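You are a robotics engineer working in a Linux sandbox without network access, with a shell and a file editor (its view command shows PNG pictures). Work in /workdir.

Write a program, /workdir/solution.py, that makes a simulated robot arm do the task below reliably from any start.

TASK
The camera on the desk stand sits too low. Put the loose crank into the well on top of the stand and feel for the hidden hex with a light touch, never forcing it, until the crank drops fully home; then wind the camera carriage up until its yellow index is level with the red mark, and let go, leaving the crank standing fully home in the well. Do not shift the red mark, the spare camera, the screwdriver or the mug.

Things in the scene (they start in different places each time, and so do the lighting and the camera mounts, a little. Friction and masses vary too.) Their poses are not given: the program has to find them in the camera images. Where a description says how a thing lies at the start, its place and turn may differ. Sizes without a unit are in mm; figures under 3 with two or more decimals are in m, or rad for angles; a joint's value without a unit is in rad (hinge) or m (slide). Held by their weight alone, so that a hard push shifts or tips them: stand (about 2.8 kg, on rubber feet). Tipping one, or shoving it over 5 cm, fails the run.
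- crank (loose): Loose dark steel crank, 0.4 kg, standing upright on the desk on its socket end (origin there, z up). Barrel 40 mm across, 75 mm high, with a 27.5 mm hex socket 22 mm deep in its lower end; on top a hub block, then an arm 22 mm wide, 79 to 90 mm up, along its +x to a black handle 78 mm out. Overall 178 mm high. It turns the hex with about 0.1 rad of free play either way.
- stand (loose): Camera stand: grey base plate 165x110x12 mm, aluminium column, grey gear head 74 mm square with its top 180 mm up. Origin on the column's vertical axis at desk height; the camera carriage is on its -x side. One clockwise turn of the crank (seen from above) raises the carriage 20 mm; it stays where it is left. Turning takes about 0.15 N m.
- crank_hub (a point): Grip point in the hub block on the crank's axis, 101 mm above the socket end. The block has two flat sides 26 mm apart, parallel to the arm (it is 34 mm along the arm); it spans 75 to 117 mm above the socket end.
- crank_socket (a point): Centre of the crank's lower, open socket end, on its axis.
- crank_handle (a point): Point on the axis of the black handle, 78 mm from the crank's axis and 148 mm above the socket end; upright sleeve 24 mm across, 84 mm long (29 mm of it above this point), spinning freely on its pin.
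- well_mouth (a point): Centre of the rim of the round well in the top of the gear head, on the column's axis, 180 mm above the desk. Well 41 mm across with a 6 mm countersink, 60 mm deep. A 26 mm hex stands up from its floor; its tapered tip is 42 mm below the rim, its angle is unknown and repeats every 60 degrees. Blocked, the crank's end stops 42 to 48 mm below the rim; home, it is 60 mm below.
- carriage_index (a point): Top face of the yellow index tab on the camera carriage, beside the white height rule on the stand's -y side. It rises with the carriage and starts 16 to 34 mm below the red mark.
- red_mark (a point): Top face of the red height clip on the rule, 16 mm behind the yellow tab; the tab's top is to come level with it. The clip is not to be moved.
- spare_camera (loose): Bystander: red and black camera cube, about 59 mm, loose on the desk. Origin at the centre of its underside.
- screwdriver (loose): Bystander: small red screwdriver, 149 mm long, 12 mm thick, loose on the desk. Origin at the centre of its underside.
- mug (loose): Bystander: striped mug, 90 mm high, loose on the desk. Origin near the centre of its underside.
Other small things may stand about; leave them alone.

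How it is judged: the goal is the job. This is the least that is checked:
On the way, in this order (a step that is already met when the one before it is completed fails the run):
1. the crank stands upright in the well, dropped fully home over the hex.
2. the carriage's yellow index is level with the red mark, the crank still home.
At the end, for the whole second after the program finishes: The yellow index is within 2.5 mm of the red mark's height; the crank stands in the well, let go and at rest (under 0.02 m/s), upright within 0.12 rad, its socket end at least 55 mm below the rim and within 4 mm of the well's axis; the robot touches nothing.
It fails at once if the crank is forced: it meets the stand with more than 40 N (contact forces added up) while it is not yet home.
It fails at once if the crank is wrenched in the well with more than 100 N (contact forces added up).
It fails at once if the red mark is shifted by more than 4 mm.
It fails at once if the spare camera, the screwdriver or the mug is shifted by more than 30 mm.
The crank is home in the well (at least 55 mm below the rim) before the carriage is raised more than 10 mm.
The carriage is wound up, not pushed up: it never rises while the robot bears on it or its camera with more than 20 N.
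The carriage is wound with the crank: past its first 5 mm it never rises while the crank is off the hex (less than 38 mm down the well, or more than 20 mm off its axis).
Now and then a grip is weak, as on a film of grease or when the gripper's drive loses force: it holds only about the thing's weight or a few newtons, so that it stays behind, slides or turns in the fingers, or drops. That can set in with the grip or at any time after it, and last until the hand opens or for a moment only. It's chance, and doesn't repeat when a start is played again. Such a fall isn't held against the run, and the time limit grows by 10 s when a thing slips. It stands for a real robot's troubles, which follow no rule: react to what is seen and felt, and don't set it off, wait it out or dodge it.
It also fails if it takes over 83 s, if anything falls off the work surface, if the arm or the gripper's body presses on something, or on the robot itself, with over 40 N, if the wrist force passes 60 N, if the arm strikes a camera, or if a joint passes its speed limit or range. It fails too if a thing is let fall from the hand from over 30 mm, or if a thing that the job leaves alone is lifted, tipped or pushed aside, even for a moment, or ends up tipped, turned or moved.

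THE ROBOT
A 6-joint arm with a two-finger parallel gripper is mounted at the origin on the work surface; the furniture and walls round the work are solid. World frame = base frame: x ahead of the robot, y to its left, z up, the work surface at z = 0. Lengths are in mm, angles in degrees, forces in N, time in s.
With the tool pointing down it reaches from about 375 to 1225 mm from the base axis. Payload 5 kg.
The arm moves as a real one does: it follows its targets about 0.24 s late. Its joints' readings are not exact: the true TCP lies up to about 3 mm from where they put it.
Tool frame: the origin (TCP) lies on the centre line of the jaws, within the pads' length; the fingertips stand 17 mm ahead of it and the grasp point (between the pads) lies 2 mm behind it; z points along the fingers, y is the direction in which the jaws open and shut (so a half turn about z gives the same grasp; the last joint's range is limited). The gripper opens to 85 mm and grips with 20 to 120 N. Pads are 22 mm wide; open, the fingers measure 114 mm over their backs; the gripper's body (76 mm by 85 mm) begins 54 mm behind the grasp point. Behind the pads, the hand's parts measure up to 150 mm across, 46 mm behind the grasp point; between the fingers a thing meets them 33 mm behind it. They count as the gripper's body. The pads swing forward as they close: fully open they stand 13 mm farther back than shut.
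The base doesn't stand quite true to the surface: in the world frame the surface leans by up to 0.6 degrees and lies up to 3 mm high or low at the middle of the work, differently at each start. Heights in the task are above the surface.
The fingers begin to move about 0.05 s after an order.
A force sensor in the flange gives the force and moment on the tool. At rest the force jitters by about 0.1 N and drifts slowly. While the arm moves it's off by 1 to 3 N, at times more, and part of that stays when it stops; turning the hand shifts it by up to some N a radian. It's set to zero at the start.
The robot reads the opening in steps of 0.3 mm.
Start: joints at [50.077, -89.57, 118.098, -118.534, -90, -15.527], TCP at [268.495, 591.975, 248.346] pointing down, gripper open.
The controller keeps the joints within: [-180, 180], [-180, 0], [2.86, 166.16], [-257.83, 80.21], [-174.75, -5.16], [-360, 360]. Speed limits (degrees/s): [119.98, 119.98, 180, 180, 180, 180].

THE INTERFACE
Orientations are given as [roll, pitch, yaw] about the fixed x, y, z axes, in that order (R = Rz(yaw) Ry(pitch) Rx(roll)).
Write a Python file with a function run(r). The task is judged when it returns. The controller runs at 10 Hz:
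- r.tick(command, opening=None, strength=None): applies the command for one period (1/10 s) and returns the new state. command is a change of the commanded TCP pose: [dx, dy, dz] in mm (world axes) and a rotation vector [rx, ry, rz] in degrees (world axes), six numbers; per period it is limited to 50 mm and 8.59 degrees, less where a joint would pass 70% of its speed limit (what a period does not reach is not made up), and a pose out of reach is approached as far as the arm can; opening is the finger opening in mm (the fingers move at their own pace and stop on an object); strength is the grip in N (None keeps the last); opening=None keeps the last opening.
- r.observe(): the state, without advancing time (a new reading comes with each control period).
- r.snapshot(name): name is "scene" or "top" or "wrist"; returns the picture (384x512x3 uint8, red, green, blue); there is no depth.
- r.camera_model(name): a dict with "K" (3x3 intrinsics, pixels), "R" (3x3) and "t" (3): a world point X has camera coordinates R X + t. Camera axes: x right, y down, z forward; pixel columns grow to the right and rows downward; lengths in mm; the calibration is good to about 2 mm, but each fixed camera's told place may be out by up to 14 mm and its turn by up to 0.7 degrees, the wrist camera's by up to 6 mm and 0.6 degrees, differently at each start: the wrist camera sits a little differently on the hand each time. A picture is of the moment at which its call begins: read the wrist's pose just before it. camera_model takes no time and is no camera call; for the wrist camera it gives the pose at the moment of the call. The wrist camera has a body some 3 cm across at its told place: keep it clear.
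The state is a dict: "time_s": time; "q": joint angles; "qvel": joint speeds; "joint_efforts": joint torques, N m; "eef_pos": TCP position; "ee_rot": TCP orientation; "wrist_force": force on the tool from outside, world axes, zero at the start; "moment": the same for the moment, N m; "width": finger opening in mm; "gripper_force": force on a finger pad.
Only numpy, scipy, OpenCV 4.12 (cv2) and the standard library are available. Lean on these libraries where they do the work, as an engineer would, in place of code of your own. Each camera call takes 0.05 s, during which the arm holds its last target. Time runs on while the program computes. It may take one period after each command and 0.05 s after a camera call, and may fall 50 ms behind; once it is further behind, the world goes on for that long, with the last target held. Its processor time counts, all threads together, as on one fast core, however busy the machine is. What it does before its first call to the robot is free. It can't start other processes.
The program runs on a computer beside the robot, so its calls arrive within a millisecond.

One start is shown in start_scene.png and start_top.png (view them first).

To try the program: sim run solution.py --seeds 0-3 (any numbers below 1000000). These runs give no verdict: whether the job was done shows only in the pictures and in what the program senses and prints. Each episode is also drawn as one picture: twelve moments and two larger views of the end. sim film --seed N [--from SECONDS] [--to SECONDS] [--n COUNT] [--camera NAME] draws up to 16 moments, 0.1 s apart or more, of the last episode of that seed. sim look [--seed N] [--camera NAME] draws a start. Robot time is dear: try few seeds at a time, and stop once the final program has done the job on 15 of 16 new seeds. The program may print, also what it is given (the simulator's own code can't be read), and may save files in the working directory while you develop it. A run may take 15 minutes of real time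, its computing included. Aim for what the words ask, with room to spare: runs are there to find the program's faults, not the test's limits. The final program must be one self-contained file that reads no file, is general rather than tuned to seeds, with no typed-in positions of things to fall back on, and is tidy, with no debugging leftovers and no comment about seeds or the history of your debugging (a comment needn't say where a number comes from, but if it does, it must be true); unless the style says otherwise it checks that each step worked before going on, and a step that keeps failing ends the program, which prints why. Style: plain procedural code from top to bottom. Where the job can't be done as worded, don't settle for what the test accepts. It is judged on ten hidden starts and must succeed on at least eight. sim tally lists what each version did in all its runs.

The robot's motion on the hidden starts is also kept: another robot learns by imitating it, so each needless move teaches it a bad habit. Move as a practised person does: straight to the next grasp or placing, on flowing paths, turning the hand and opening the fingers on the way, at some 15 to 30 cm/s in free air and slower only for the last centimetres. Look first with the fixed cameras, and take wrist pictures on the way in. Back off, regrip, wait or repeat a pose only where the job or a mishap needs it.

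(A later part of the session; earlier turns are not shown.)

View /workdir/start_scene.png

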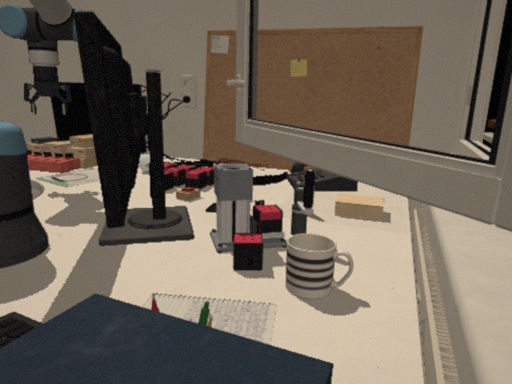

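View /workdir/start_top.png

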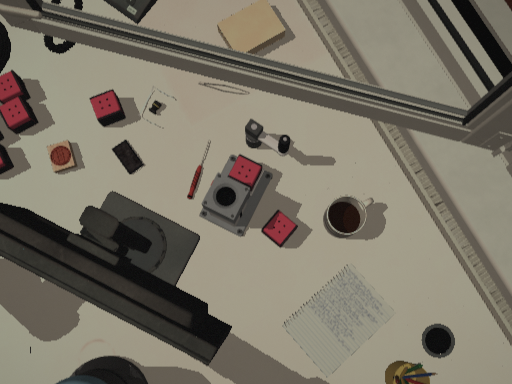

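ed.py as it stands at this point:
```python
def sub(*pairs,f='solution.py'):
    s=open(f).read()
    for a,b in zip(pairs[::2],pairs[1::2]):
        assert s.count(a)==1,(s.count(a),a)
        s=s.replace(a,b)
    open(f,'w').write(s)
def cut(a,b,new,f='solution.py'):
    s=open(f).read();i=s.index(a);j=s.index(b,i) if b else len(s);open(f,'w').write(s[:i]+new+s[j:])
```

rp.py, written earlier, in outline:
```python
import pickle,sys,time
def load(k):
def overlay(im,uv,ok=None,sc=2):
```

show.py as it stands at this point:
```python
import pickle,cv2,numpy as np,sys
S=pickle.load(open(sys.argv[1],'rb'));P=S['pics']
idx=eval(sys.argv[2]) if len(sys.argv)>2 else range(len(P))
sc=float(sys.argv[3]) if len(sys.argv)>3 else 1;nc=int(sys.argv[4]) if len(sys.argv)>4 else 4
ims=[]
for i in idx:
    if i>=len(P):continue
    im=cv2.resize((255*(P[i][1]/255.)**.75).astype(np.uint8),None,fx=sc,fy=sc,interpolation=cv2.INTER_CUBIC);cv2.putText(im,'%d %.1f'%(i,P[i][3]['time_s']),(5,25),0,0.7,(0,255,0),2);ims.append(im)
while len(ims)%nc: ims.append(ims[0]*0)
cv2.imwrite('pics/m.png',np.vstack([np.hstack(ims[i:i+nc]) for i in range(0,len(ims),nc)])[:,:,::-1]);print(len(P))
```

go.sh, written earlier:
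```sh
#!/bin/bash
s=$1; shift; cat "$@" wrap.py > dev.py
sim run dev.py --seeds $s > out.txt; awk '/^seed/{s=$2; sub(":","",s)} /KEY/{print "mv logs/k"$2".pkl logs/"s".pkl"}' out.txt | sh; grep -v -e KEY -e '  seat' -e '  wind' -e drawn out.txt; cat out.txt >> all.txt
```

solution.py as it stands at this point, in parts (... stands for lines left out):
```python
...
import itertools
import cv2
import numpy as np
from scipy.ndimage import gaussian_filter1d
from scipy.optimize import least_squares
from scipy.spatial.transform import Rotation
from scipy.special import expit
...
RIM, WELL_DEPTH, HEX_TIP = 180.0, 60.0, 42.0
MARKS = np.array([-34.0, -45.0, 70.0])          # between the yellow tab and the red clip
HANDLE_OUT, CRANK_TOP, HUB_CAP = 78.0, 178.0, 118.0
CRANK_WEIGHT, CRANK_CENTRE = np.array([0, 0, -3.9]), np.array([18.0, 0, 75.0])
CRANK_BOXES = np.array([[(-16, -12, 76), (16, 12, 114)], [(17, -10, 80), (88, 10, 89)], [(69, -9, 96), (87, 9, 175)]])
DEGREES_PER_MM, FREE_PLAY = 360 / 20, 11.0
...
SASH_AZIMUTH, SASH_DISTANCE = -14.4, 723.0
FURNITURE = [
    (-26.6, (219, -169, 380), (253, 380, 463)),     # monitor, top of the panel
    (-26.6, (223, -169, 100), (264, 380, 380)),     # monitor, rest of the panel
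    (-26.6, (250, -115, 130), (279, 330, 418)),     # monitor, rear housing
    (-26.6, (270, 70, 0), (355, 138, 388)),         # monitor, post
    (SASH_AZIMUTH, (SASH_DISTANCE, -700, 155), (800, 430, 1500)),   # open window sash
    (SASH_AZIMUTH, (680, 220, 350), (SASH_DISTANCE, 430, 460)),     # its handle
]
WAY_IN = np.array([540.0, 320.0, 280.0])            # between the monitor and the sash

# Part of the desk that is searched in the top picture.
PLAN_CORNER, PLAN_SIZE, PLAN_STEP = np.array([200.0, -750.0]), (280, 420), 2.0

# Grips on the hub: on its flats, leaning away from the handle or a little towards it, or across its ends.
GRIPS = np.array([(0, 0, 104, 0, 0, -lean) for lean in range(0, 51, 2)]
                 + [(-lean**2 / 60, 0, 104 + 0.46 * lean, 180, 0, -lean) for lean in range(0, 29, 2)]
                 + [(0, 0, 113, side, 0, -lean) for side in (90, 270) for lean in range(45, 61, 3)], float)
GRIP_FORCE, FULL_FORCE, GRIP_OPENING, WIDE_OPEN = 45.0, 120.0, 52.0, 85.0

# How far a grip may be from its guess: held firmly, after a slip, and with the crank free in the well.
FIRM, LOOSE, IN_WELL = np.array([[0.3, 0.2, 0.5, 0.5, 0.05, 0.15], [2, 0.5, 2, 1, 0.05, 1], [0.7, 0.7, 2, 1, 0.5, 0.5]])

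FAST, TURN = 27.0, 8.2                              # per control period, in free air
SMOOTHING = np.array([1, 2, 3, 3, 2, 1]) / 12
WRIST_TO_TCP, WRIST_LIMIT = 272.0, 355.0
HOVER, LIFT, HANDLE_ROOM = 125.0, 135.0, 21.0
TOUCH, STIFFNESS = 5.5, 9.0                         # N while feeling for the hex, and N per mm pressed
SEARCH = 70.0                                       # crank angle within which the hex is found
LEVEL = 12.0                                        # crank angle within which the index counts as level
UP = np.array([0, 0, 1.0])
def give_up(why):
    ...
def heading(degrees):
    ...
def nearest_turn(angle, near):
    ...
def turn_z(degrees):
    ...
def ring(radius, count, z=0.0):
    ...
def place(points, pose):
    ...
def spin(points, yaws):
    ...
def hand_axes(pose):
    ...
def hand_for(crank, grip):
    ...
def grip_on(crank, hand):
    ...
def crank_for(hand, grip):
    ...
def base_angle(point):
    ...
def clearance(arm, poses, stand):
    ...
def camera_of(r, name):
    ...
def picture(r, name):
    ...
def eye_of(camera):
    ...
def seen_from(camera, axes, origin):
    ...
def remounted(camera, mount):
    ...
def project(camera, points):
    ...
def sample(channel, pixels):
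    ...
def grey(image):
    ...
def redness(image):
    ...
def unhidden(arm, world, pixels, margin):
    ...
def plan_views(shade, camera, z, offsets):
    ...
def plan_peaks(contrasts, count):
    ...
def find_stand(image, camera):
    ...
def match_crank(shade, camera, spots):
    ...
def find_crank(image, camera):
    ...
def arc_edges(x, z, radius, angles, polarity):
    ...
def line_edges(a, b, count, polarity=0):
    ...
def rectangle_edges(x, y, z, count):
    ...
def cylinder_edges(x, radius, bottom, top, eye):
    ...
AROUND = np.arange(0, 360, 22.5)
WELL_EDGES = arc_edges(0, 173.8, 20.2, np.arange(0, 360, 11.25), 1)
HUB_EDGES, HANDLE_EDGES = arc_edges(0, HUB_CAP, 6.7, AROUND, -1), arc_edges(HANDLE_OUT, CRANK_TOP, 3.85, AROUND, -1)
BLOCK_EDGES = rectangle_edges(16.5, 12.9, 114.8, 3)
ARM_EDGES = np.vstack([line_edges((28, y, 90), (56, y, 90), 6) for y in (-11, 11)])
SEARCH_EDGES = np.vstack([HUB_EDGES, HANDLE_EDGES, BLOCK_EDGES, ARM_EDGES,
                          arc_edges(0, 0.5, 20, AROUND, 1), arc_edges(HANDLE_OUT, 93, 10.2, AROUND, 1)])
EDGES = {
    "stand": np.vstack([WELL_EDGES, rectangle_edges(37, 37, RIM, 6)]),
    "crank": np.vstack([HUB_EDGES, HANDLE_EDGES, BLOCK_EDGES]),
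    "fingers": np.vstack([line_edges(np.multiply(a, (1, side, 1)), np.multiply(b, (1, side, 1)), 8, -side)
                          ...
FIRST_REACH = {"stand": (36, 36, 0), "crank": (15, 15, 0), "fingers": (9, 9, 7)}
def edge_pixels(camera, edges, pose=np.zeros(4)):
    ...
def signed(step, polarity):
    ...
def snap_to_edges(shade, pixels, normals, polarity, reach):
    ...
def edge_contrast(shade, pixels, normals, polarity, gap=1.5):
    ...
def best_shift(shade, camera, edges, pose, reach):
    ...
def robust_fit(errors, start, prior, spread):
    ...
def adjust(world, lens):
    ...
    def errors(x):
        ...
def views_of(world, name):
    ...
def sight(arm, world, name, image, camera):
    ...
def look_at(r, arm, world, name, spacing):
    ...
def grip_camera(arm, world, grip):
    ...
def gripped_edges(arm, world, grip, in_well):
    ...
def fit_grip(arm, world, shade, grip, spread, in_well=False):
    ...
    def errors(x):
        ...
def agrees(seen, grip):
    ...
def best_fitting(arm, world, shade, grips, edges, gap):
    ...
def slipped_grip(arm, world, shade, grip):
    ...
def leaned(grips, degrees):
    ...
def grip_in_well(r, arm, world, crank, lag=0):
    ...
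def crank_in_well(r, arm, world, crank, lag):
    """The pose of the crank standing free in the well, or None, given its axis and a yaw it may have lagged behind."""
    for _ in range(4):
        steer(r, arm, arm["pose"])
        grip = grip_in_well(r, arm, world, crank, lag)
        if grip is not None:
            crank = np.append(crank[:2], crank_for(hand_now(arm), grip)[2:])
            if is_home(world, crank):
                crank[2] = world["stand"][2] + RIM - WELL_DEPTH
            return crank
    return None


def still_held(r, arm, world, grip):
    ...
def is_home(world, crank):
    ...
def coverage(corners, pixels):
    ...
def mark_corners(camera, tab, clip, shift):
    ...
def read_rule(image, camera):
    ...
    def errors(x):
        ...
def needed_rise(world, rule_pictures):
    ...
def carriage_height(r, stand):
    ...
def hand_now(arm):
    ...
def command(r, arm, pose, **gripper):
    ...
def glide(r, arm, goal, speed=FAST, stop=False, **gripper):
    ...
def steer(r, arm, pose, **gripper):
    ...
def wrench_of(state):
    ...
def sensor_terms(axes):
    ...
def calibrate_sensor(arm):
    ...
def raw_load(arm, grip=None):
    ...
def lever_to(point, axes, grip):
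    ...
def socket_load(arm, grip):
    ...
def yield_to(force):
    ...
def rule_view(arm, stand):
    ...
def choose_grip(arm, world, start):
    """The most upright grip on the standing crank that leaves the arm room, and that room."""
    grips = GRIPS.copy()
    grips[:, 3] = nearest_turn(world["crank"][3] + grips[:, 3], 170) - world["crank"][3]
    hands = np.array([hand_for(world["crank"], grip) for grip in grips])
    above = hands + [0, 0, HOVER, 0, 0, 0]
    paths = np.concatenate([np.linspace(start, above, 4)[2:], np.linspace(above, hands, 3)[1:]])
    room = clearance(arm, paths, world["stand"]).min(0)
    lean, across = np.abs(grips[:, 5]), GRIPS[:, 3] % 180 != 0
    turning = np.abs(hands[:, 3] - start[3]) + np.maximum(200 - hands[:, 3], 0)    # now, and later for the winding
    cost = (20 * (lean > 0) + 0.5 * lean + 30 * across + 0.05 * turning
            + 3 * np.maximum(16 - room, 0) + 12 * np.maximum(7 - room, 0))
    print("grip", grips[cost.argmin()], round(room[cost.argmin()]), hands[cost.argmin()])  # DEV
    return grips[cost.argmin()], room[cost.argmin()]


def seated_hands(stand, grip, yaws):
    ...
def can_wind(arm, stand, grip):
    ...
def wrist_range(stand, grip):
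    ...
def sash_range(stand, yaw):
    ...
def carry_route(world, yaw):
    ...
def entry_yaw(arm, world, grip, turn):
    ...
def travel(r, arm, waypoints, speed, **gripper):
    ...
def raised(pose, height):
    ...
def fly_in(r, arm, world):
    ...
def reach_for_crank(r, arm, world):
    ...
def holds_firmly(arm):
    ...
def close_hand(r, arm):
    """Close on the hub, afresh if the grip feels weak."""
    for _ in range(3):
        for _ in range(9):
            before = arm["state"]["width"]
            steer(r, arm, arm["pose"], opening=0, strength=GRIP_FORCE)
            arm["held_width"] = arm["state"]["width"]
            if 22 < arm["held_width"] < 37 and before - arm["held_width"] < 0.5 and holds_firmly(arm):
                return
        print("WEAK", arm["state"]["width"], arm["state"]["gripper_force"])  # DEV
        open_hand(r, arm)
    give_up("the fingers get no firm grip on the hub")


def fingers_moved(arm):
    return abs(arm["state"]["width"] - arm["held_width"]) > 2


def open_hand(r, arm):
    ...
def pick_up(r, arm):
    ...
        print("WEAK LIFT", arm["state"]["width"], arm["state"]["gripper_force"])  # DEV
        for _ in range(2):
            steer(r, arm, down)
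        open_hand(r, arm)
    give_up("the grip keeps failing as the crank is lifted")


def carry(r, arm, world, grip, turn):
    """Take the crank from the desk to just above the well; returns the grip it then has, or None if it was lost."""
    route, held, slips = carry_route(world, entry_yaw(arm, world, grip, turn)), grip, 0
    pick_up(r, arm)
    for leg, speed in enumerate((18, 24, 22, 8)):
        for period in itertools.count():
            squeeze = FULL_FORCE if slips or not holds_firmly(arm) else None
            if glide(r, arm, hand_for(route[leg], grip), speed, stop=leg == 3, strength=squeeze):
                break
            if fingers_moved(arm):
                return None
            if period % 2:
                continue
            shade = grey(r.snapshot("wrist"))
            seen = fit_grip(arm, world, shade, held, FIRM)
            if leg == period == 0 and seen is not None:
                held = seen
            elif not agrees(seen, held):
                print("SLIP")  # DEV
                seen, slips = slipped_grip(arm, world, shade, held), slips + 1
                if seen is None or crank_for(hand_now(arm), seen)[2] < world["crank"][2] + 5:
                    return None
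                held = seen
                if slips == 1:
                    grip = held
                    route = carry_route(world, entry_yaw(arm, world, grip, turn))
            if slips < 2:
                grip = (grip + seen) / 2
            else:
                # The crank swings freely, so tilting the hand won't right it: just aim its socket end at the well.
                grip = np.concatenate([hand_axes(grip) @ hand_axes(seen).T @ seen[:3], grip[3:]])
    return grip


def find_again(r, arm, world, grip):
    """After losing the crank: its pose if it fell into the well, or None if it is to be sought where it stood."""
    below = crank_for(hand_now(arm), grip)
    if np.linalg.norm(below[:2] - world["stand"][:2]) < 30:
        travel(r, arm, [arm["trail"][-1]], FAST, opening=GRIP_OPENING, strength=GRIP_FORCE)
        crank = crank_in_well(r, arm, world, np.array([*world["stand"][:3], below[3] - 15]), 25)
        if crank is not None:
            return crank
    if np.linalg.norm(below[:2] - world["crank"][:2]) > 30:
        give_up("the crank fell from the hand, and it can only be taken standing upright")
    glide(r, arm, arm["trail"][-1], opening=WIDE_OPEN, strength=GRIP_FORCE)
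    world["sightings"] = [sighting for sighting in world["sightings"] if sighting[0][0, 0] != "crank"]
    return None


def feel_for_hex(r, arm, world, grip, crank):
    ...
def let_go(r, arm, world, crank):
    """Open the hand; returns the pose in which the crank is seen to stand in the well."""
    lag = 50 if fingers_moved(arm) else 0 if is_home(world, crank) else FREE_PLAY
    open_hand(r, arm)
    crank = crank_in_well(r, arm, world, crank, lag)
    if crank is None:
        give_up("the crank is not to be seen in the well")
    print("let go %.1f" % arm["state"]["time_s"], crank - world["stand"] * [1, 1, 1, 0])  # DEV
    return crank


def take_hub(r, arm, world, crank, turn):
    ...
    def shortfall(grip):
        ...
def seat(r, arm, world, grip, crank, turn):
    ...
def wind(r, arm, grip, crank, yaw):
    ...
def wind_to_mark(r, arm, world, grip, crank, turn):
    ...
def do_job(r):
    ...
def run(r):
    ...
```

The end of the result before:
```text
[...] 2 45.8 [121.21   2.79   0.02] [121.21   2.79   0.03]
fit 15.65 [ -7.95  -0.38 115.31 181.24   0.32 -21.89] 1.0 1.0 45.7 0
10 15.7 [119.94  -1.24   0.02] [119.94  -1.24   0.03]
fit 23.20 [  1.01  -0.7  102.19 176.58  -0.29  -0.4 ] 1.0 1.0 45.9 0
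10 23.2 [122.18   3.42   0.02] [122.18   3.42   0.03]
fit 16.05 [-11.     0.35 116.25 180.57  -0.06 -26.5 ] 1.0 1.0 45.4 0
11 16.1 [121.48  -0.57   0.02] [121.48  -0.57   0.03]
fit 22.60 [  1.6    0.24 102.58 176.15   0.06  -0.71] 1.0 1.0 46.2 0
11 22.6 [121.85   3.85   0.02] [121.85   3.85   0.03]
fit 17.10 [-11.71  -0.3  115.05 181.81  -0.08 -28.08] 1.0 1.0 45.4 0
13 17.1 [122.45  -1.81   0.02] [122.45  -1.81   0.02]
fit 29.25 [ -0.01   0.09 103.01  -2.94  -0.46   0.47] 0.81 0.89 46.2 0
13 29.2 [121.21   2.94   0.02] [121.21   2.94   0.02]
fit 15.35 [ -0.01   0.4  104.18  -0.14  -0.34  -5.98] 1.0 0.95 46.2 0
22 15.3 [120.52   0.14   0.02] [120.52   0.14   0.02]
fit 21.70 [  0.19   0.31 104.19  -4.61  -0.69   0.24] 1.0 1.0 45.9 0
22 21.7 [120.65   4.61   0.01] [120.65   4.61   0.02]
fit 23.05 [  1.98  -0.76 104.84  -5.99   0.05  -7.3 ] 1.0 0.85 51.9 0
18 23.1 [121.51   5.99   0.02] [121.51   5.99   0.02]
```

```bash
cd /workdir && python - <<'E'
from ed import *
sub('''    lag = 50 if fingers_moved(arm) else 0 if is_home(world, crank) else FREE_PLAY
''','''    lag = 50 if fingers_moved(arm) else 0
''','''    for _ in range(4):
        steer(r, arm, arm["pose"])
        grip = grip_in_well(r, arm, world, crank, lag)''','''    for attempt in range(4):
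        steer(r, arm, arm["pose"])
        grip = grip_in_well(r, arm, world, crank, lag + attempt * FREE_PLAY)''')
open('fault.py','a').write("if MODE=='cross': GRIPS=GRIPS[GRIPS[:,3]%180!=0];GRIPS=np.vstack([[0,0,104,0,0,0],GRIPS]);_cg=choose_grip\nif MODE=='cross':\n    def choose_grip(*a):\n        GRIPS[0,2]=-500\n        try: return _cg(*a)\n        finally: GRIPS[0,2]=104\n")
E
for m in slide:104 swing:104 cross:101; do echo "MODE='${m%:*}';SW=26.06" > mode.py; ./go.sh ${m#*:} solution.py mode.py fault.py post.py ; cp out.txt out_${m%:*}.txt; done; grep -A25 FAULT out_swing.txt | cut -c1-120
```

```text
seed 104: ran (35.2 s)
  peaks (forces smoothed over 0.04 s; joint_speed as a share of its limit): {'wrist_N': 6.15, 'joint_speed': 0.56}
  printed:
    grip [  0.   0. 104.   0.   0.   0.] 14 [ 477.2 -478.   104.   156.     0.     0. ]
    grip [  0.   0. 104.   0.   0.   0.] 14 [ 477.2 -478.   104.   156.     0.     0. ]
    grip [  0.   0. 104.   0.   0.   0.] 11 [ 493.42 -480.05  104.    156.      0.      0.  ]
    grip [  0.   0. 104.   0.   0.   0.] 10 [ 491.53 -483.03  102.06  155.16    0.      0.  ]
    [ 1.32 -5.14  1.19  0.34  0.05 -0.  ] [ 508.3  -200.18   -0.07  124.63] [ 491.59 -482.7    -0.95  155.08] [3, 3, 1] [  0.   0. 104.   0.   0.   0.]
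    21.0 21.0 21.0 21.1 21.2 entry 155 65 155 True
    FAULT slide 14.55
    MOVED IN HAND
    NOT HOME
    let go 15.2 [ -0.13   0.03 136.15 153.21]
    let go 24.9 [  -0.35   -0.46  120.   -256.93]
    The carriage had 21.1 mm to go; the scene camera saw it rise 20.3 mm.
    done 26.05
    LEVEL [77.2  77.15] -0.05
    LEVEL [77.11 77.21] 0.1
1 run
seed 104: ran (13.2 s)
  peaks (forces smoothed over 0.04 s; joint_speed as a share of its limit): {'wrist_N': 5.56, 'joint_speed': 0.56}
  printed:
    grip [  0.   0. 104.   0.   0.   0.] 14 [ 477.2 -478.   104.   156.     0.     0. ]
    grip [  0.   0. 104.   0.   0.   0.] 14 [ 477.2 -478.   104.   156.     0.     0. ]
    grip [  0.   0. 104.   0.   0.   0.] 11 [ 493.42 -480.05  104.    156.      0.      0.  ]
    grip [  0.   0. 104.   0.   0.   0.] 10 [ 491.53 -483.03  102.06  155.16    0.      0.  ]
    [ 1.32 -5.14  1.19  0.34  0.05 -0.  ] [ 508.3  -200.18   -0.07  124.63] [ 491.59 -482.7    -0.95  155.08] [3, 3, 1] [  0.   0. 104.   0.   0.   0.]
    21.0 21.0 21.0 21.1 21.2 entry 155 65 155 True
    FAULT swing 9.45
      F 26.057999999999996 0.48155747819691896
      F 26.057999999999996 0.0
      F 26.057999999999996 0.0
    SLIP
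    LOST 9.8
    grip [  0.   0. 104.   0.   0.   0.] 10 [ 491.59 -482.7   103.05  155.08    0.      0.  ]
    Stopped: the wrist camera missed the well or the crank
1 run
seed 101: ran (8.6 s)
  peaks (forces smoothed over 0.04 s; joint_speed as a share of its limit): {'wrist_N': 1.01, 'joint_speed': 0.44}
  printed:
    grip [   0.    0.  113. -270.    0.  -60.] -36 [ 424.  -248.8  113.    30.     0.   -60. ]
    grip [   0.    0.  113. -270.    0.  -60.] -36 [ 424.  -248.8  113.    30.     0.   -60. ]
    grip [  0.   0. 113. -90.   0. -45.] -42 [ 424.3  -241.95  113.    210.      0.    -45.  ]
    Stopped: there is no room to grip the crank
1 run
    FAULT swing 9.45
      F 26.057999999999996 0.48155747819691896
    fit 9.55 [ -1.19   0.18 105.29  -0.77  -0.03   0.12] 0.94 0.9 26.1 0
      F 26.057999999999996 0.0
      F 26.057999999999996 0.0
    fit 9.80 [ -0.55  -0.13 103.7   -0.72  -0.06   0.27] 0.0 0.06 26.1 0
    SLIP
    fit 9.80 [-19.36   0.11 107.24  -1.45  -0.03  19.97] 0.19 0.24 26.1 0
    LOST 9.8
    grip [  0.   0. 104.   0.   0.   0.] 10 [ 491.59 -482.7   103.05  155.08    0.      0.  ]
    Stopped: the wrist camera missed the well or the crank
seed 104 drawn, picture: /workdir/pics/film_67_104.png
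1 run
```

```bash
cd /workdir && cat > z9.py <<'E'
from rp import *
import io,contextlib
arm=load(104)['arm'];R=[]
for i in range(24):
    D=pickle.load(open(f'data/s{i}.pkl','rb'))
    if i==0:print(type(D),list(D) if isinstance(D,dict) else len(D))
    im,cam=D['top'][:2] if isinstance(D,dict) else D[0][1:3]
    cam={k:np.array(v,float) for k,v in cam.items()}
    with contextlib.redirect_stdout(io.StringIO()):
        w={'stand':find_stand(im,cam),'crank':find_crank(im,cam)};g,room=choose_grip(arm,w,np.r_[w['stand'][:3]+[-15,20,245],60,0,0])
    print(i,w['stand'][[0,1,3]],w['crank'][[0,1,3]],g,round(room),'sash %d'%(SASH_DISTANCE - heading(SASH_AZIMUTH) @ w['stand'][:3]));R.append(np.r_[w['stand'],w['crank']])
pickle.dump(np.array(R),open('starts.pkl','wb'))
E
python z9.py; ls -t pics | head -3
```

```bash
cd /workdir && sim film --seed 104 --from 9.3 --to 13 --n 8 --camera top
```

```text
<class 'dict'> ['scene', 'top', 'wrist', 's']
0 [ 566.   -144.    125.29] [ 530.  -433.2  196. ] [  0.   0. 104.   0.   0.   0.] 22 sash 138
1 [ 496.   -222.    151.77] [ 432. -480.   48.] [  0.   0. 104.   0.   0.   0.] 18 sash 187
2 [ 594.   -274.    122.83] [ 450.  -340.8   10. ] [ -0.27   0.   105.84 180.     0.    -4.  ] 16 sash 79
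3 [ 550.   -142.    138.93] [ 342.  -398.8  106. ] [  0.   0. 104.   0.   0. -18.] 22 sash 154
4 [ 474.   -200.    151.67] [ 466.  -382.8  114. ] [  0.   0. 104.   0.   0.   0.] 27 sash 214
5 [ 530. -148.  129.] [ 504.8 -310.   346. ] [   0.    0.  104. -180.    0.    0.] 31 sash 172
6 [ 508.  -158.   150.9] [ 456.8 -338.   346. ] [  -0.27    0.    105.84 -180.      0.     -4.  ] 23 sash 191
7 [ 524.   -140.    129.53] [ 460. -272.  256.] [ -11.27    0.    115.96 -180.      0.    -26.  ] 16 sash 180
8 [ 494.   -136.    146.02] [ 492.  -429.2  208. ] [  0.   0. 104.   0.   0.   0.] 29 sash 210
9 [526.   -94.   136.85] [ 545.2 -394.    94. ] [  0.   0. 104.   0.   0.   0.] 29 sash 190
10 [ 506.   -118.    140.19] [ 360.  -317.2  338. ] [  -8.07    0.    114.12 -180.      0.    -22.  ] 18 sash 203
11 [ 470. -254.  119.] [ 354.8 -272.   288. ] [ -13.07    0.    116.88 -180.      0.    -28.  ] -3 sash 204
12 [ 526.   -146.    125.82] [ 530. -454.   54.] [  0.   0. 104.   0.   0.   0.] 15 sash 177
13 [ 498.   -244.    129.81] [ 328.  -312.8  306. ] [ -13.07    0.    116.88 -180.      0.    -28.  ] 9 sash 179
14 [ 510.   -218.    134.05] [ 478.  -410.8  226. ] [  0.   0. 104.   0.   0.   0.] 38 sash 174
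15 [ 554.   -176.    121.27] [ 432. -436.   78.] [  0.   0. 104.   0.   0.   0.] 23 sash 142
16 [518.   -96.   130.44] [ 506. -422.   86.] [  0.   0. 104.   0.   0.   0.] 30 sash 197
17 [ 532.   -136.    127.15] [ 478.  -328.8  168. ] [  0.   0. 104.   0.   0.   0.] 18 sash 173
18 [ 500.   -220.    139.34] [ 416.8 -372.   148. ] [  0.   0. 104.   0.   0.  -8.] 23 sash 183
19 [ 552.   -110.    122.06] [ 480.  -299.2  144. ] [  0.   0. 104.   0.   0.   0.] 11 sash 160
20 [ 526.   -132.    136.17] [ 402.  -394.8   70. ] [  0.   0. 104.   0.   0. -18.] 17 sash 180
21 [ 544.   -132.    122.17] [ 494. -400.   40.] [  0.   0. 104. 180.   0.   0.] 40 sash 163
22 [ 504.   -190.    140.88] [ 470.8 -300.   216. ] [  0.   0. 104.   0.   0.  -6.] 16 sash 187
23 [530.   -92.   121.97] [ 510.8 -294.   328. ] [   0.    0.  104. -180.    0.    0.] 30 sash 186
film_68_101.png
film_67_104.png
film_66_104.png
```

```text
picture: /workdir/pics/part_1_104.png
```

View /workdir/pics/part_1_104.png

```bash
cd /workdir && cat > z10.py <<'E'
from rp import *
import io,contextlib,rp
arm=load(104)['arm'];R=pickle.load(open('starts.pkl','rb'));rng=np.random.default_rng(0)
ex=np.array([[503,-254,0,122,466,-479,0,73],[510,-181,0,140,424,-243,0,301],[448,-260,0,130,418,-412,0,177],[503,-283,0,123,353,-374,0,152],[508,-200,0,125,492,-483,0,155]]);R=np.vstack([R,ex])
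rel=np.array([turn_z(-x[3])@(x[4:7]-x[:3]) for x in R]);print(np.c_[rel[:,:2],(R[:,7]-R[:,3])%360,np.hypot(*rel[:,:2].T)].round())
E
python z10.py
```

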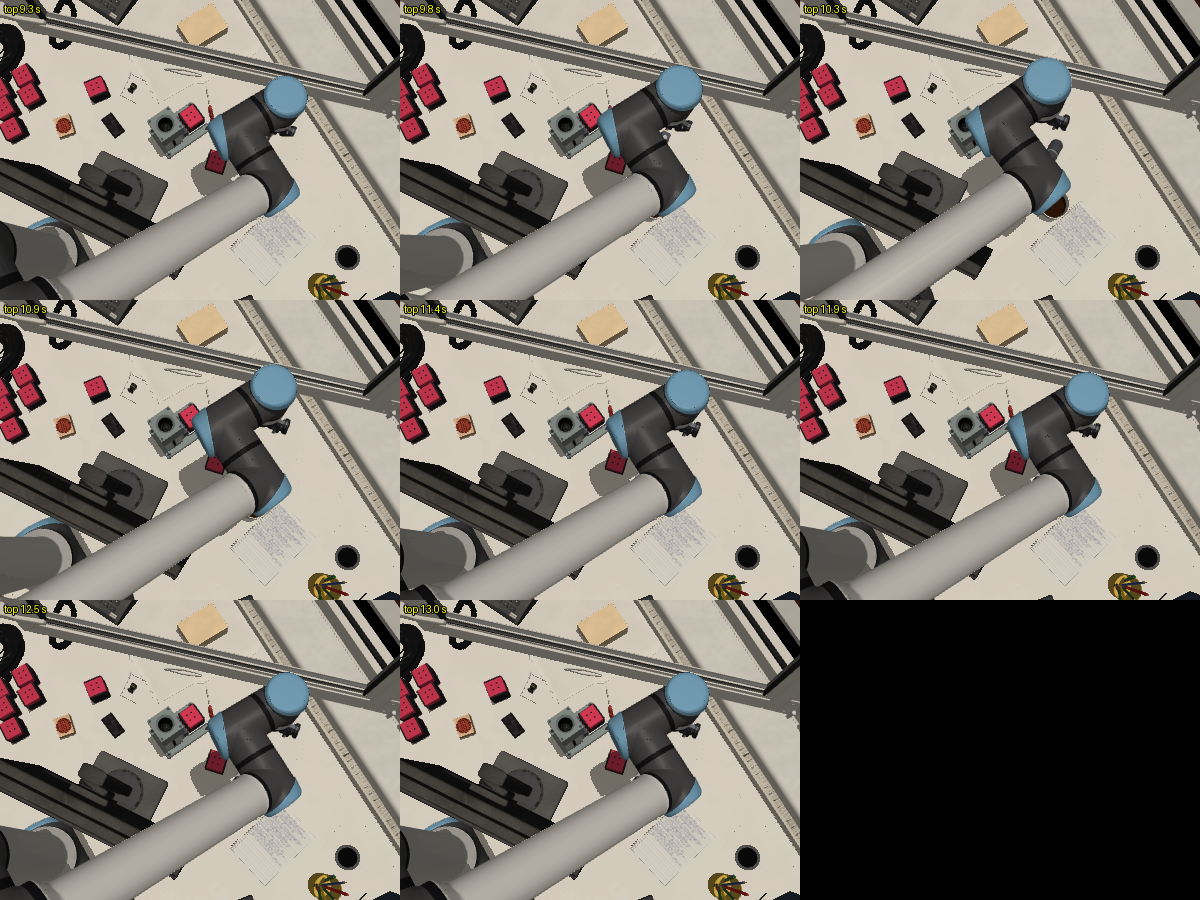

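```text
[[-215.  196.   71.  291.]
 [ -66.  258.  256.  266.]
 [  22.  157.  247.  159.]
 [ -12.  330.  327.  330.]
 [ -80.  165.  322.  183.]
 [-110.  122.  217.  164.]
 [ -43.  182.  195.  187.]
 [ -61.  133.  126.  147.]
 [-162.  244.   62.  293.]
 [-219.  206.  317.  301.]
 [ -15.  246.  198.  247.]
 [  40.  109.  169.  117.]
 [-252.  177.  288.  308.]
 [  56.  175.  176.  183.]
 [-116.  157.   92.  195.]
 [-159.  239.  317.  287.]
 [-240.  221.  316.  326.]
 [-121.  159.   41.  200.]
 [ -36.  170.    9.  173.]
 [-122.  161.   22.  202.]
 [ -93.  275.  294.  291.]
 [-200.  185.  278.  273.]
 [ -44.  106.   75.  115.]
 [-161.  123.  206.  203.]
 [-171.  151.  311.  228.]
 [  26.  103.  161.  106.]
 [ -97.  121.   47.  155.]
 [   5.  175.   29.  175.]
 [-223.  175.   30.  283.]]
```

```bash
cd /workdir && cat >> z10.py <<'E'
G=GRIPS.copy();out=[]
for n in range(600):
    x=R[rng.integers(len(R))].copy();x[4:6]+=rng.normal(0,15,2);x[7]=rng.uniform(0,360)
    if np.hypot(*(x[4:6]-x[:2]))<105: continue
    w={'stand':x[:4],'crank':x[4:]};s=np.r_[w['stand'][:3]+[-15,20,245],60,0,0]
    with contextlib.redirect_stdout(io.StringIO()):
        rp.GRIPS=G;g,room=choose_grip(arm,w,s);rp.GRIPS=G[G[:,3]%180==0];g2,room2=choose_grip(arm,w,s)
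    out.append([x[4],x[5],x[7],g[3]%180!=0,room,room2,g2[5]])
o=np.array(out);print(len(o),'cross',o[:,3].mean(),'room<0',(o[:,4]<0).mean(),(o[:,4]<-8).mean(),'nocross',(o[:,5]<0).mean(),(o[:,5]<-8).mean());print(o[(o[:,3]>0)|(o[:,4]<-3)].round())
E
python z10.py | tail -n +30
```

```text
582 cross 0.46563573883161513 room<0 0.00859106529209622 0.005154639175257732 nocross 0.03436426116838488 0.01718213058419244
[[ 460. -308.  195. ...   18.   18.   -6.]
 [ 520. -428.  222. ...   26.   26.    0.]
 [ 358. -287.  140. ...   13.    3.  -22.]
 ...
 [ 448. -361.  163. ...   16.   16.   -2.]
 [ 347. -398.   63. ...   18.   18.  -22.]
 [ 349. -384.  236. ...   17.   17.  -28.]]
```

```bash
cd /workdir && sed -i 's/g\[3\]%180!=0,room/round(g[3])%180!=0,room/' z10.py; python z10.py | tail -n +30
```

```text
582 cross 0.03608247422680412 room<0 0.00859106529209622 0.005154639175257732 nocross 0.03436426116838488 0.01718213058419244
[[ 358. -287.  140.    1.   13.    3.  -22.]
 [ 321. -330.   33.    1.    7.    3.  -50.]
 [ 319. -318.  264.    1.   39.   -5.  -28.]
 [ 346. -258.  296.    0.   -5.   -5.  -28.]
 [ 379. -254.   61.    1.   19.   -6.  -50.]
 [ 457. -286.  242.    0.   -6.   -6.  -16.]
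 [ 353. -268.  142.    1.   11.    0.  -22.]
 [ 396. -314.   40.    1.    6.   -6.  -44.]
 [ 345. -264.  278.    0.  -23.  -23.  -28.]
 [ 348. -300.  276.    1.   46.   -8.  -28.]
 [ 328. -313.  240.    1.   28.  -16.  -28.]
 [ 322. -322.  284.    1.   28.    2.  -28.]
 [ 406. -235.  213.    1.   14.  -15.  -28.]
 [ 355. -319.  222.    1.   11.  -10.  -50.]
 [ 426. -253.  239.    1.  -23.  -35.   -4.]
 [ 331. -312.   45.    1.   18.   -5.  -34.]
 [ 343. -283.  267.    1.  -14.  -25.  -28.]
 [ 346. -276.  206.    1.   13.  -17.  -34.]
 [ 328. -314.  235.    1.   24.  -15.  -28.]
 [ 331. -308.  277.    1.   12.   -8.  -28.]
 [ 318. -284.  313.    1.    6.   -4.  -28.]
 [ 323. -345.  242.    1.   19.   -0.  -28.]
 [ 399. -243.  206.    1.   27.   -3.  -28.]
 [ 361. -322.  233.    1.   15.  -26.  -28.]]
```

```bash
cd /workdir && cat > z11.py <<'E'
from rp import *
import io,contextlib,rp
arm=load(104)['arm'];R=pickle.load(open('starts.pkl','rb'));rp.GRIPS=GRIPS[GRIPS[:,3]%180!=0]
for i,x in enumerate(R):
    w={'stand':x[:4],'crank':x[4:]};s=np.r_[w['stand'][:3]+[-15,20,245],60,0,0]
    with contextlib.redirect_stdout(io.StringIO()): g,room=choose_grip(arm,w,s)
    if room>5:print(i,x[4:],g,round(room))
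E
python z11.py
```

```text
3 [ 342.  -398.8    0.   106. ] [  0.   0. 113.  90.   0. -45.] 41
10 [ 360.  -317.2    0.   338. ] [   0.    0.  113. -270.    0.  -45.] 10
19 [ 480.  -299.2    0.   144. ] [  0.   0. 113. -90.   0. -51.] 10
23 [ 510.8 -294.     0.   328. ] [   0.    0.  113. -270.    0.  -45.] 17
```

```bash
cd /workdir && echo "MODE='cross';SW=26.06" > mode.py; ./go.sh 3 solution.py mode.py fault.py post.py; grep -E "fit|seat" out.txt | cut -c1-120 | head -70;  python show.py logs/3.pkl "range(10,34,2)" 0.9 4
```

View /workdir/pics/m.png

```text
seed 3: ran (36.5 s)
  peaks (forces smoothed over 0.04 s; joint_speed as a share of its limit): {'wrist_N': 5.42, 'joint_speed': 0.55}
  printed:
    grip [  0.   0. 113.  90.   0. -45.] 41 [ 342.  -398.8  113.   196.     0.   -45. ]
    grip [  0.   0. 113.  90.   0. -45.] 41 [ 342.  -398.8  113.   196.     0.   -45. ]
    grip [  0.   0. 113.  90.   0. -45.] 46 [ 341.08 -385.65  113.    196.      0.    -45.  ]
    [-2.04 -0.93  3.03 -0.24 -0.58 -0.05] [ 549.57 -128.67   -0.89  140.49] [ 341.27 -384.33   -3.53  105.99] [3, 6, 1] [ -0.18   0.   113.16  90.     0.   -45.  ]
    31.8 31.8 31.8 31.9 32.1 room -31 entry 22 210 106 False
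    SLIP
    room -47 entry 189 213 106 False
    SLIP
    LOST 12.8
    let go 25.5 [   0.35   -0.4   120.   -486.72]
    The carriage had 31.9 mm to go; the scene camera saw it rise 31.3 mm.
    done 26.65
    LEVEL [85.79 85.79] -0.01
    LEVEL [86.37 86.62] 0.24
1 run
    fit 8.30 [ -0.28   0.14 112.92  90.     0.   -45.08] 1.0 0.92 33.0 46
    fit 8.55 [ -0.15   0.24 112.63  90.01   0.   -45.15] 0.94 0.85 33.0 46
    fit 8.80 [ -0.18   0.25 112.81  90.01   0.01 -45.1 ] 0.94 0.85 33.0 46
    fit 9.05 [ -0.17   0.24 112.76  90.01   0.01 -45.13] 1.0 0.88 33.0 46
    fit 9.30 [ -0.12   0.23 112.69  90.01   0.01 -45.13] 1.0 0.88 33.0 46
    fit 9.55 [ -0.12   0.22 112.65  90.01   0.01 -45.11] 1.0 0.92 33.0 46
    fit 9.80 [ -0.12   0.21 112.61  90.01   0.01 -45.08] 1.0 0.92 33.0 46
    fit 10.15 [ -0.27  -0.05 112.98  90.     0.01 -45.12] 1.0 0.85 33.0 46
    fit 10.40 [ -0.27   0.01 112.95  90.     0.01 -45.23] 1.0 0.88 33.0 46
    fit 10.75 [ -0.26   0.   112.95  90.     0.01 -45.18] 1.0 0.77 33.0 46
    fit 11.00 [ -0.24   0.03 113.    90.     0.01 -45.18] 1.0 0.77 33.0 46
    fit 11.25 [ -0.24  -0.12 113.18  90.    -0.01 -44.84] 1.0 0.65 33.0 46
    fit 11.25 [ -0.5   -0.17 114.52  89.98   0.01 -49.83] 1.0 0.95 33.0 46
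    fit 11.50 [ -0.42  -0.18 114.19  89.98   0.02 -49.91] 1.0 0.95 31.5 123
    fit 11.75 [ -0.4   -0.19 114.17  89.78   0.01 -49.87] 1.0 0.95 31.5 123
    fit 12.00 [ -0.4   -0.17 114.2   89.97   0.02 -49.94] 1.0 0.95 31.5 123
    fit 12.25 [ -0.43  -0.23 114.23  89.76   0.01 -49.82] 1.0 0.89 31.5 123
    fit 12.50 [ -0.44  -0.2  114.23  90.18   0.01 -49.89] 1.0 0.89 31.5 123
    fit 12.75 [ -0.45  -0.22 114.21  89.64   0.01 -49.83] 1.0 0.84 31.5 123
    fit 12.75 [ -0.99  -1.44 117.62  90.04   0.01 -43.56] 1.0 0.76 31.5 123
    fit 13.60 [  0.25   0.18 179.9  111.16  -0.15 -48.2 ] 1.0 1.0 52.1 0
    fit 25.50 [ -0.22   0.82 103.42 181.11   0.53   0.35] 1.0 1.0 52.1 0
40
```

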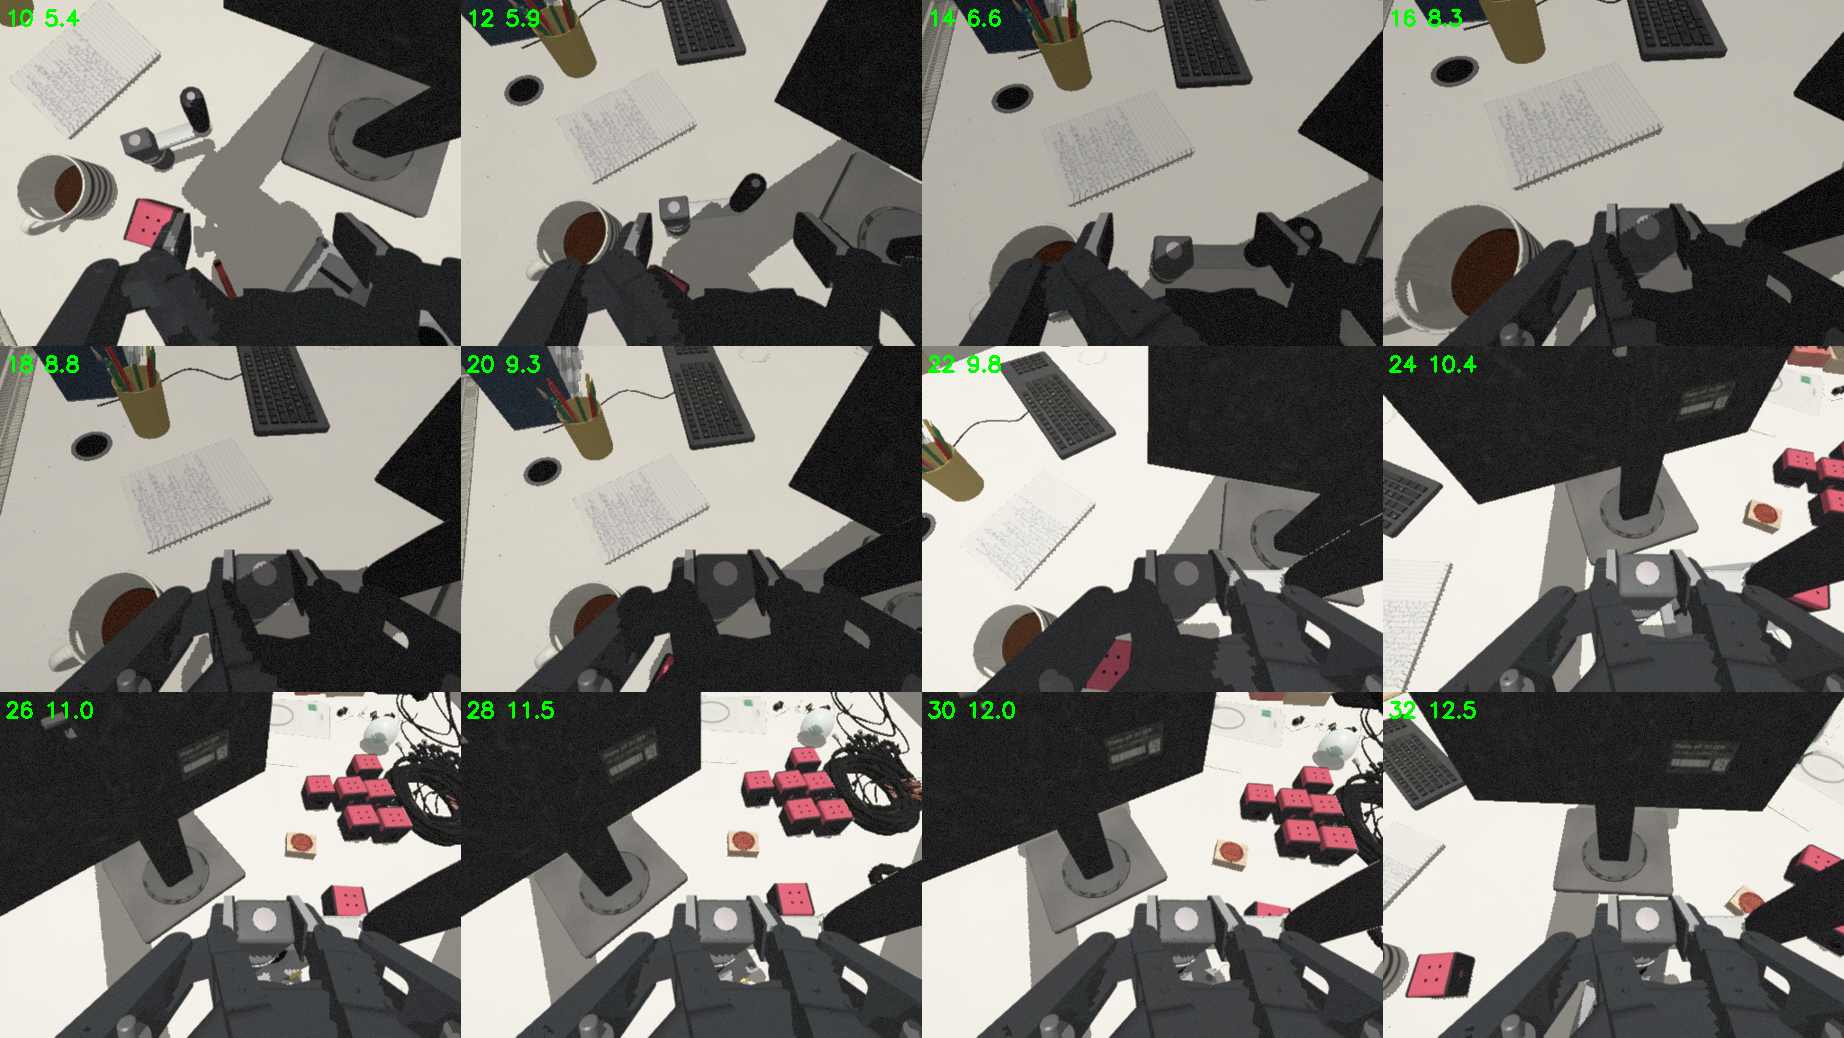

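```bash
cd /workdir && cat > e8.py <<'E'
from ed import *
cut("# Grips on the hub:","GRIP_FORCE, FULL",'''# Grips on the hub's flats, leaning away from the handle or a little towards it.
GRIPS = np.array([(0, 0, 104, 0, 0, -lean) for lean in range(0, 51, 2)]
                 + [(-lean**2 / 60, 0, 104 + 0.46 * lean, 180, 0, -lean) for lean in range(0, 29, 2)], float)
''')
cut("def carry(r","def find_again",'''def carry(r, arm, world, grip, turn):
    """Take the crank from the desk to just above the well; returns the grip it then has, or None if it was lost."""
    route = carry_route(world, entry_yaw(arm, world, grip, turn))
    held, slips, strength = grip, 0, GRIP_FORCE
    pick_up(r, arm)
    for leg, speed in enumerate((18, 24, 22, 8)):
        for period in itertools.count():
            if glide(r, arm, hand_for(route[leg], grip), speed, stop=leg == 3, strength=strength):
                break
            if fingers_moved(arm):
                return None
            if not holds_firmly(arm):
                strength = FULL_FORCE
            if period % 2:
                continue
            shade = grey(r.snapshot("wrist"))
            seen = fit_grip(arm, world, shade, held, FIRM)
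            if leg == period == 0 and seen is not None:
                held = seen
            elif not agrees(seen, held):
                print("SLIP")  # DEV
                seen, strength = slipped_grip(arm, world, shade, held), FULL_FORCE
                if seen is None:
                    continue
                if crank_for(hand_now(arm), seen)[2] < world["crank"][2] + 5:
                    return None
                held, slips = seen, slips + 1
                if slips == 1:
                    grip, route = seen, carry_route(world, entry_yaw(arm, world, seen, turn))
            if slips < 2:
                grip = (grip + seen) / 2
            else:
                # The crank swings freely, so tilting the hand won't right it: just aim its socket end at the well.
                grip = np.concatenate([hand_axes(grip) @ hand_axes(seen).T @ seen[:3], grip[3:]])
    return grip


''')
sub('lean, across = np.abs(grips[:, 5]), GRIPS[:, 3] % 180 != 0','lean = np.abs(grips[:, 5])',
'''    cost = (20 * (lean > 0) + 0.5 * lean + 30 * across + 0.05 * turning
            + 3 * np.maximum(16 - room, 0) + 12 * np.maximum(7 - room, 0))''',
'''    cost = 20 * (lean > 0) + 0.5 * lean + 0.05 * turning + 3 * np.maximum(16 - room, 0) + 12 * np.maximum(7 - room, 0)''',
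'22 < arm["held_width"] < 37','22 < arm["held_width"] < 29','arm["held_width"]) > 2','arm["held_width"]) > 3')
E
python e8.py; echo "MODE='swing';SW=25.99" > mode.py; ./go.sh 104 solution.py mode.py fault.py post.py | grep -v " grip ";  grep -A45 FAULT out.txt | cut -c1-120
```

```text
seed 104: ran (11.35 s)
  peaks (forces smoothed over 0.04 s; joint_speed as a share of its limit): {'wrist_N': 5.56, 'joint_speed': 0.56}
  printed:
    [ 1.32 -5.14  1.19  0.34  0.05 -0.  ] [ 508.3  -200.18   -0.07  124.63] [ 491.59 -482.7    -0.95  155.08] [3, 3, 1] [  0.   0. 104.   0.   0.   0.]
    21.0 21.0 21.0 21.1 21.2 entry 155 65 155 True
    FAULT swing 9.45
      F 26.057999999999996 1.3790926337242126
      F 26.057999999999996 0.0
      F 26.057999999999996 0.0
    SLIP
      F 26.057999999999996 0.0
      F 20.124 0.0
    LOST 10.1
    Stopped: the crank fell from the hand, and it can only be taken standing upright
1 run
    FAULT swing 9.45
      F 26.057999999999996 1.3790926337242126
    fit 9.55 [ -1.15   0.15 103.76  -0.59  -0.04   0.15] 0.88 0.86 26.1 1
      F 26.057999999999996 0.0
      F 26.057999999999996 0.0
    fit 9.80 [ -0.45   0.08 103.66  -0.18  -0.04   0.19] 0.0 0.1 26.1 0
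    SLIP
    fit 9.80 [-15.55   0.28 105.78  -0.55  -0.03   9.33] 0.19 0.22 26.1 0
      F 26.057999999999996 0.0
      F 20.124 0.0
    LOST 10.1
    Stopped: the crank fell from the hand, and it can only be taken standing upright
seed 104 drawn, picture: /workdir/pics/film_70_104.png
1 run
```

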